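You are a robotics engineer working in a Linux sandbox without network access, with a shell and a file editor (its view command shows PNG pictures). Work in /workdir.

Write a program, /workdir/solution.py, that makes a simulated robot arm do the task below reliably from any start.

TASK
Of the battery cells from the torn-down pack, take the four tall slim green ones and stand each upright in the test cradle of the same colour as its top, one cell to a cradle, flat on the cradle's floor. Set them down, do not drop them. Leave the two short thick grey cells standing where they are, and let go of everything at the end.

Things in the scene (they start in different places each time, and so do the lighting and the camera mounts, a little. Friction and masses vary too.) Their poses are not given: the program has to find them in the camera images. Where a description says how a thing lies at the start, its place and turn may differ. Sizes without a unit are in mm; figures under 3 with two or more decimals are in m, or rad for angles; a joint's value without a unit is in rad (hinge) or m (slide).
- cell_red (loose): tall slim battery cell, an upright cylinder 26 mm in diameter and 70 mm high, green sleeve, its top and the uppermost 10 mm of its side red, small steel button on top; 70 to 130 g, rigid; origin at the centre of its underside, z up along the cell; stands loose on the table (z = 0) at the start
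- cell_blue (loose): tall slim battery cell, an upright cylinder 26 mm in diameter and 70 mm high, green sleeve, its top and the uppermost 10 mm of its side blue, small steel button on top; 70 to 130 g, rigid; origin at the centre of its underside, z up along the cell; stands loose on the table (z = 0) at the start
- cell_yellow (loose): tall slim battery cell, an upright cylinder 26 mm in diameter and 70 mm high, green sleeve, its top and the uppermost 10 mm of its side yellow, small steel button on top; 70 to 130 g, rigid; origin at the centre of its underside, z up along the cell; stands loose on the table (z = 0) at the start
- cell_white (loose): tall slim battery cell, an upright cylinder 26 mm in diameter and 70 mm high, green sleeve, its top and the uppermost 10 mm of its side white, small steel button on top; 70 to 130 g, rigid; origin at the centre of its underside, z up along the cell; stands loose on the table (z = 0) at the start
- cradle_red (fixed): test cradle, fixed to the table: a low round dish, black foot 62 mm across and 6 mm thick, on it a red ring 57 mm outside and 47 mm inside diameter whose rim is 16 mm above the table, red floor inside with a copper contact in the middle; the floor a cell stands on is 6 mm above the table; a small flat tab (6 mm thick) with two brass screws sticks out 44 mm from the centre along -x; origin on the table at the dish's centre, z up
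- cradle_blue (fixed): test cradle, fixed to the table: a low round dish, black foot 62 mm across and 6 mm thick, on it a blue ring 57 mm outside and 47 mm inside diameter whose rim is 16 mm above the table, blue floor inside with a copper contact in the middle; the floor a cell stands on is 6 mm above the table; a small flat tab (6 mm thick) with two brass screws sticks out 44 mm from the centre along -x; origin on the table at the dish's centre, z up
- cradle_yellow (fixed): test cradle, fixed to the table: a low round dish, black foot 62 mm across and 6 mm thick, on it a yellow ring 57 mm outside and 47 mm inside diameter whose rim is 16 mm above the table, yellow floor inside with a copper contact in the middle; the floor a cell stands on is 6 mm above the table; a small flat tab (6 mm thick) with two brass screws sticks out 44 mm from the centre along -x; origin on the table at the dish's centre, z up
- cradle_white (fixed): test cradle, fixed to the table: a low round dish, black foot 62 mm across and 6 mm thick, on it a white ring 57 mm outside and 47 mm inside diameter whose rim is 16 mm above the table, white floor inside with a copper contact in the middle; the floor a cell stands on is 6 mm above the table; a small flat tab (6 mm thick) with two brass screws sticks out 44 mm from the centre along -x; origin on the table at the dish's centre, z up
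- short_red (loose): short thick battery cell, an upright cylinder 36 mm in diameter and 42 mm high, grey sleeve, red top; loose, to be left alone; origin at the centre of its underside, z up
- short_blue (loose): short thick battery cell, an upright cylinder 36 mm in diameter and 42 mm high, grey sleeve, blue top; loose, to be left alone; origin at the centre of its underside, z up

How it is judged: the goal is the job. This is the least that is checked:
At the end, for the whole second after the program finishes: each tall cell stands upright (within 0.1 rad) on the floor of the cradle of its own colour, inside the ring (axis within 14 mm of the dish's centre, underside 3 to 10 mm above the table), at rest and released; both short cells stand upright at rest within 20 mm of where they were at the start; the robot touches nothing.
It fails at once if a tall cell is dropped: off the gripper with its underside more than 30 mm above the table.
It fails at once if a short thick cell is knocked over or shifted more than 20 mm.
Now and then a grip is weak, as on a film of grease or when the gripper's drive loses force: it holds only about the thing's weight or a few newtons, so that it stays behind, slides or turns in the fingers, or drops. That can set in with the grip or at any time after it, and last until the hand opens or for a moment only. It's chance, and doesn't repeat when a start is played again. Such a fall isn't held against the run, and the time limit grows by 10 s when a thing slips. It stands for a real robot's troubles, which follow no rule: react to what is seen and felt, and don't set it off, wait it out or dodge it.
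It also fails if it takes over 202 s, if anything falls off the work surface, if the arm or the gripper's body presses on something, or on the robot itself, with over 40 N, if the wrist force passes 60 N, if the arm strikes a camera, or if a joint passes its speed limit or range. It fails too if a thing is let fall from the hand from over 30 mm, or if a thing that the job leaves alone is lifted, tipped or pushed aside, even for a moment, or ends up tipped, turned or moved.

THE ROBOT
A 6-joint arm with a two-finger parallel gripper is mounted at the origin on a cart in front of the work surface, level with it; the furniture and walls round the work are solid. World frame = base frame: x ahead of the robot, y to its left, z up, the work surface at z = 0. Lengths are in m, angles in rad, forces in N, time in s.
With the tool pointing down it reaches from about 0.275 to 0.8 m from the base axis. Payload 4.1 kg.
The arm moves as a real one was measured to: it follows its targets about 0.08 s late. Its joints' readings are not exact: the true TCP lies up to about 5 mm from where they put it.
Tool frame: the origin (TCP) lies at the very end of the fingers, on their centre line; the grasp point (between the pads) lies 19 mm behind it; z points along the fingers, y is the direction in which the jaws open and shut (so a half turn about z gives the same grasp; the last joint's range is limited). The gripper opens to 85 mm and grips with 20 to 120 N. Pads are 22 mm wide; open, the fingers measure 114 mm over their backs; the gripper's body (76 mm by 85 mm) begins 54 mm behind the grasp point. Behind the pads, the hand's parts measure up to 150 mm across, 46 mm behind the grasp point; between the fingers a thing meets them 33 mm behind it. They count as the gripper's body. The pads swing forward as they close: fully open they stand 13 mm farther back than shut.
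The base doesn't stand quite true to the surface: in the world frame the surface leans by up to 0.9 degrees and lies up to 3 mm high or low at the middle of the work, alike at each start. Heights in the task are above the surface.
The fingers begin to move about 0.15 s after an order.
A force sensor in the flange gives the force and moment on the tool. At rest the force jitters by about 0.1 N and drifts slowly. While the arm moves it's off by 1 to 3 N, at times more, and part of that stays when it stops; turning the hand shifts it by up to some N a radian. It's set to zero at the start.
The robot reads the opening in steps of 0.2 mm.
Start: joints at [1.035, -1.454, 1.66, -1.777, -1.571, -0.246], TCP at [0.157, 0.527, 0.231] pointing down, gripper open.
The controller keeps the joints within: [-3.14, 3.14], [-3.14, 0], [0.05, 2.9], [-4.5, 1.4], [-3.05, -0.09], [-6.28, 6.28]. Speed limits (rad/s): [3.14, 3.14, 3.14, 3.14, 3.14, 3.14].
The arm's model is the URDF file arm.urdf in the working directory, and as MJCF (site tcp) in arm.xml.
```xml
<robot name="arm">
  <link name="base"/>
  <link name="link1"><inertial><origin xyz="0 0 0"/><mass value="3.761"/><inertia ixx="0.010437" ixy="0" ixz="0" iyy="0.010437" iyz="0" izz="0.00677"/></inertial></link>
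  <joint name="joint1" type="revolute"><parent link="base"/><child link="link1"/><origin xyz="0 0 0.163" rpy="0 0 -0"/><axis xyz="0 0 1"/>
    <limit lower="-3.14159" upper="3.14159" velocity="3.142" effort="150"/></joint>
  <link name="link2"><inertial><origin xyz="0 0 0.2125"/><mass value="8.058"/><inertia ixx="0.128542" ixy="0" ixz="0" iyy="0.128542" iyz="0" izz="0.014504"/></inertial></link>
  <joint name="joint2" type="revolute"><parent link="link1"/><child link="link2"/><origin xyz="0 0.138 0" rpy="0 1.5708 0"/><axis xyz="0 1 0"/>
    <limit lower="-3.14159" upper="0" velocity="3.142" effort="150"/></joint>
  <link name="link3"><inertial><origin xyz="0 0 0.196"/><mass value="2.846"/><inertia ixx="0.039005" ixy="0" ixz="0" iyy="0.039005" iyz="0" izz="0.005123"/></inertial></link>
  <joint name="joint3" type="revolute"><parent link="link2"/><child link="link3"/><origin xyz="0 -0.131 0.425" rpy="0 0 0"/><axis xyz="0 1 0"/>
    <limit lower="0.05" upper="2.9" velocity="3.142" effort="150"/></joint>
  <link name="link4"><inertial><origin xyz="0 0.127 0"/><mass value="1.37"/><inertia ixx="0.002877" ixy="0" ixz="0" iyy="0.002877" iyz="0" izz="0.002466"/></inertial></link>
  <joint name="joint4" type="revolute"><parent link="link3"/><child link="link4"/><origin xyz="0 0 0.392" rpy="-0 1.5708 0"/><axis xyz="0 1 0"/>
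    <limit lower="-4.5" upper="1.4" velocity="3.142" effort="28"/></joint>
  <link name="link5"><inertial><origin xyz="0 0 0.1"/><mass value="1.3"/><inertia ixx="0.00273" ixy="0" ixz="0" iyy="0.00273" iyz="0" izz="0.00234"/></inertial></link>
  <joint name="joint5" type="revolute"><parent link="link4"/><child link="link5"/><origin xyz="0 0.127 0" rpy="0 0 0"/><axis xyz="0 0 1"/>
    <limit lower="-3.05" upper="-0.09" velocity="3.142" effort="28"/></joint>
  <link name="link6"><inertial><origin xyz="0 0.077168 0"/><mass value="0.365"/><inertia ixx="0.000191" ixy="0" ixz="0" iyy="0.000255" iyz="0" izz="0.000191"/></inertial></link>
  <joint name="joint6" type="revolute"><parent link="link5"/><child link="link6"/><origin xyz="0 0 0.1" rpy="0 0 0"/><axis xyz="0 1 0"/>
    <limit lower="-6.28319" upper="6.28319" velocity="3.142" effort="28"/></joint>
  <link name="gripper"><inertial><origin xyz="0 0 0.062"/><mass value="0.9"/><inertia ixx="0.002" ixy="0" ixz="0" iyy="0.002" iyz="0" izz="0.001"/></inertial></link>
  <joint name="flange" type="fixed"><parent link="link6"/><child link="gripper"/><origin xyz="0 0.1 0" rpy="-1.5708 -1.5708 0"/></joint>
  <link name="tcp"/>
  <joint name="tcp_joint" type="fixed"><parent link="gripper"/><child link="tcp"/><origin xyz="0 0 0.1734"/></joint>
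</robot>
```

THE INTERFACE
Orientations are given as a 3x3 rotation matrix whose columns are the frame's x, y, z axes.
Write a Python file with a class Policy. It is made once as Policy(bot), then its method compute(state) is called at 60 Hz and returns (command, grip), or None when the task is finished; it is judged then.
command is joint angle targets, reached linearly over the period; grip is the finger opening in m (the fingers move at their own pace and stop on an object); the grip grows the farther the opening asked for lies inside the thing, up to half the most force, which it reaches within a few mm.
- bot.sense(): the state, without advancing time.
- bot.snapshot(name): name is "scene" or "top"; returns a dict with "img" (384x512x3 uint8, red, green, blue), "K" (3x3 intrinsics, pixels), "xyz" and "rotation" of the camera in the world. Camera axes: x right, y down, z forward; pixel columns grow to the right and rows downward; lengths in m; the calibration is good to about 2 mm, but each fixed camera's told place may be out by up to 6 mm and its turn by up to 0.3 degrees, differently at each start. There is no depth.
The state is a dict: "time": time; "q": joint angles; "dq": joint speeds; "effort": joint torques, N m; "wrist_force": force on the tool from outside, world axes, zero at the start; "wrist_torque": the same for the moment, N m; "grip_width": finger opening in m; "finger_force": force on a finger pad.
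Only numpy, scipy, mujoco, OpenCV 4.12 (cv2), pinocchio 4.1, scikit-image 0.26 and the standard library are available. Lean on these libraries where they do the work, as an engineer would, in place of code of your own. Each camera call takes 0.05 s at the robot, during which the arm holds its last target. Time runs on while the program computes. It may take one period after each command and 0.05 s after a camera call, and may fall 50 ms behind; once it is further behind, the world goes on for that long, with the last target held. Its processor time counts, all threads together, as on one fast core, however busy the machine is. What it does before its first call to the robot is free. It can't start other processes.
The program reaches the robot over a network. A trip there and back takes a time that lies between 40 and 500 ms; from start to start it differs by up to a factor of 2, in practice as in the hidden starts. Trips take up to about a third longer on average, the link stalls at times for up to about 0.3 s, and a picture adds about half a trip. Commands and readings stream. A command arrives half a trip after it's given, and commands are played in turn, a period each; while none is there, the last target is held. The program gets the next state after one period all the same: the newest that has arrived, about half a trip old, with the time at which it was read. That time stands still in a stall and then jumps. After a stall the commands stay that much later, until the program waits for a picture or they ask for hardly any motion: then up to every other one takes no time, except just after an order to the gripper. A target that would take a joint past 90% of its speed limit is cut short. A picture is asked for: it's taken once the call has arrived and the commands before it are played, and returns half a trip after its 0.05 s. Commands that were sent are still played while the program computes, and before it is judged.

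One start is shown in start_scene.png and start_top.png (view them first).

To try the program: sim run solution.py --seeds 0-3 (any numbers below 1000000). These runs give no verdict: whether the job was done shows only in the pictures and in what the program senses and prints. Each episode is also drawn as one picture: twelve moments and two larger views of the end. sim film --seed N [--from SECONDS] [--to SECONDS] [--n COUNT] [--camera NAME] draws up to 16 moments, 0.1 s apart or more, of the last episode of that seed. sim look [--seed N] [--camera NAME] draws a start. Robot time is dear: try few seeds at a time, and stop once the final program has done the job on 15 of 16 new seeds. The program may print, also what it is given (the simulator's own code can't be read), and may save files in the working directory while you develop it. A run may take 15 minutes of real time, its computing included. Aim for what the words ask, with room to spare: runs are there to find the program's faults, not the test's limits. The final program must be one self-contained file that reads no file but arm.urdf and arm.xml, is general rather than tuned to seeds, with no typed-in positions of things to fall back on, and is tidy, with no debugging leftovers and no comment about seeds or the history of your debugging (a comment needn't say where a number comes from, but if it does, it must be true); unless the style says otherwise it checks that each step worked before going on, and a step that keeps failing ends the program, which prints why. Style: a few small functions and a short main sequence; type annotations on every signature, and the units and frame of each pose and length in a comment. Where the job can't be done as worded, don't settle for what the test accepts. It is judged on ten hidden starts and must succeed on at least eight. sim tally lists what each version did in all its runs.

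View /workdir/start_scene.png

View /workdir/start_top.png

```bash
cd /workdir; ls -la; cat arm.xml; sim --help; sim run --help; sim look --help; sim film --help; nproc
```

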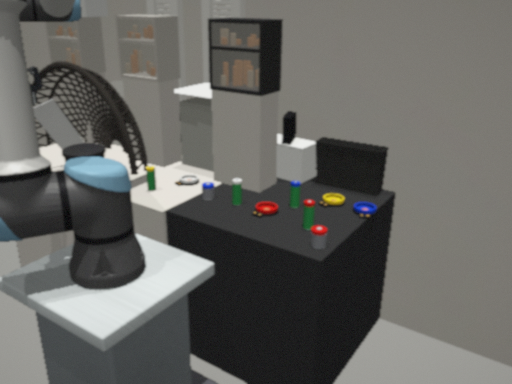

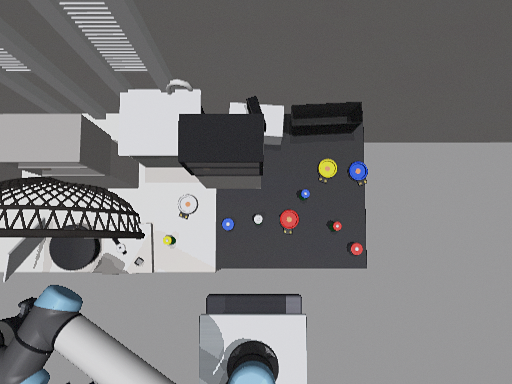

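```text
total 556
drwxr-xr-x  3 agent agent   4096 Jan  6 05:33 .
drwxr-xr-x 23 root  root    4096 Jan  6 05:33 ..
-rw-r--r--  1 agent agent   2853 Jan  1  1970 arm.urdf
-rw-r--r--  1 agent agent   1908 Jan  1  1970 arm.xml
drwxr-xr-x  2 agent agent   4096 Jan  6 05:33 pics
-rw-r--r--  1 agent agent 269461 Jan  1  1970 start_scene.png
-rw-r--r--  1 agent agent 277660 Jan  1  1970 start_top.png
<mujoco model="arm">
  <compiler angle="radian" eulerseq="XYZ"/>
  <worldbody>
    <body name="link1" pos="0 0 0.163" euler="0 0 -0">
      <joint name="joint1" axis="0 0 1" range="-3.14159 3.14159" armature="2.92"/>
      <inertial pos="0 0 0" mass="3.761" fullinertia="0.010437 0.010437 0.00677 0 0 0"/>
      <body name="link2" pos="0 0.138 0" euler="0 1.5708 0">
        <joint name="joint2" axis="0 1 0" range="-3.14159 0" armature="2.92"/>
        <inertial pos="0 0 0.2125" mass="8.058" fullinertia="0.128542 0.128542 0.014504 0 0 0"/>
        <body name="link3" pos="0 -0.131 0.425" euler="0 0 0">
          <joint name="joint3" axis="0 1 0" range="0.05 2.9" armature="2.59"/>
          <inertial pos="0 0 0.196" mass="2.846" fullinertia="0.039005 0.039005 0.005123 0 0 0"/>
          <body name="link4" pos="0 0 0.392" euler="-0 1.5708 0">
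            <joint name="joint4" axis="0 1 0" range="-4.5 1.4" armature="0.302"/>
            <inertial pos="0 0.127 0" mass="1.37" fullinertia="0.002877 0.002877 0.002466 0 0 0"/>
            <body name="link5" pos="0 0.127 0" euler="0 0 0">
              <joint name="joint5" axis="0 0 1" range="-3.05 -0.09" armature="0.297"/>
              <inertial pos="0 0 0.1" mass="1.3" fullinertia="0.00273 0.00273 0.00234 0 0 0"/>
              <body name="link6" pos="0 0 0.1" euler="0 0 0">
                <joint name="joint6" axis="0 1 0" range="-6.28319 6.28319" armature="0.292"/>
                <inertial pos="0 0.077168 0" mass="0.365" fullinertia="0.000191 0.000255 0.000191 0 0 0"/>
                <body name="gripper" pos="0 0.1 0" euler="-1.5708 -1.5708 0">
                  <inertial pos="0 0 0.062" mass="0.9" diaginertia="0.002 0.002 0.001"/>
                  <site name="tcp" pos="0 0 0.1734"/>
                </body>
              </body>
            </body>
          </body>
        </body>
      </body>
    </body>
  </worldbody>
</mujoco>usage: sim [-h] {run,look,film,tally} ...

positional arguments:
  {run,look,film,tally}

options:
  -h, --help            show this help message and exit
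usage: sim run [-h] [--seeds SEEDS] [--film] program

positional arguments:
  program

options:
  -h, --help     show this help message and exit
  --seeds SEEDS
  --film
usage: sim look [-h] [--seed SEED] [--camera CAMERA]

options:
  -h, --help       show this help message and exit
  --seed SEED
  --camera CAMERA
usage: sim film [-h] [--seed SEED] [--from START] [--to STOP] [--n N]
                [--camera CAMERA]

options:
  -h, --help       show this help message and exit
  --seed SEED
  --from START
  --to STOP
  --n N
  --camera CAMERA
4
```

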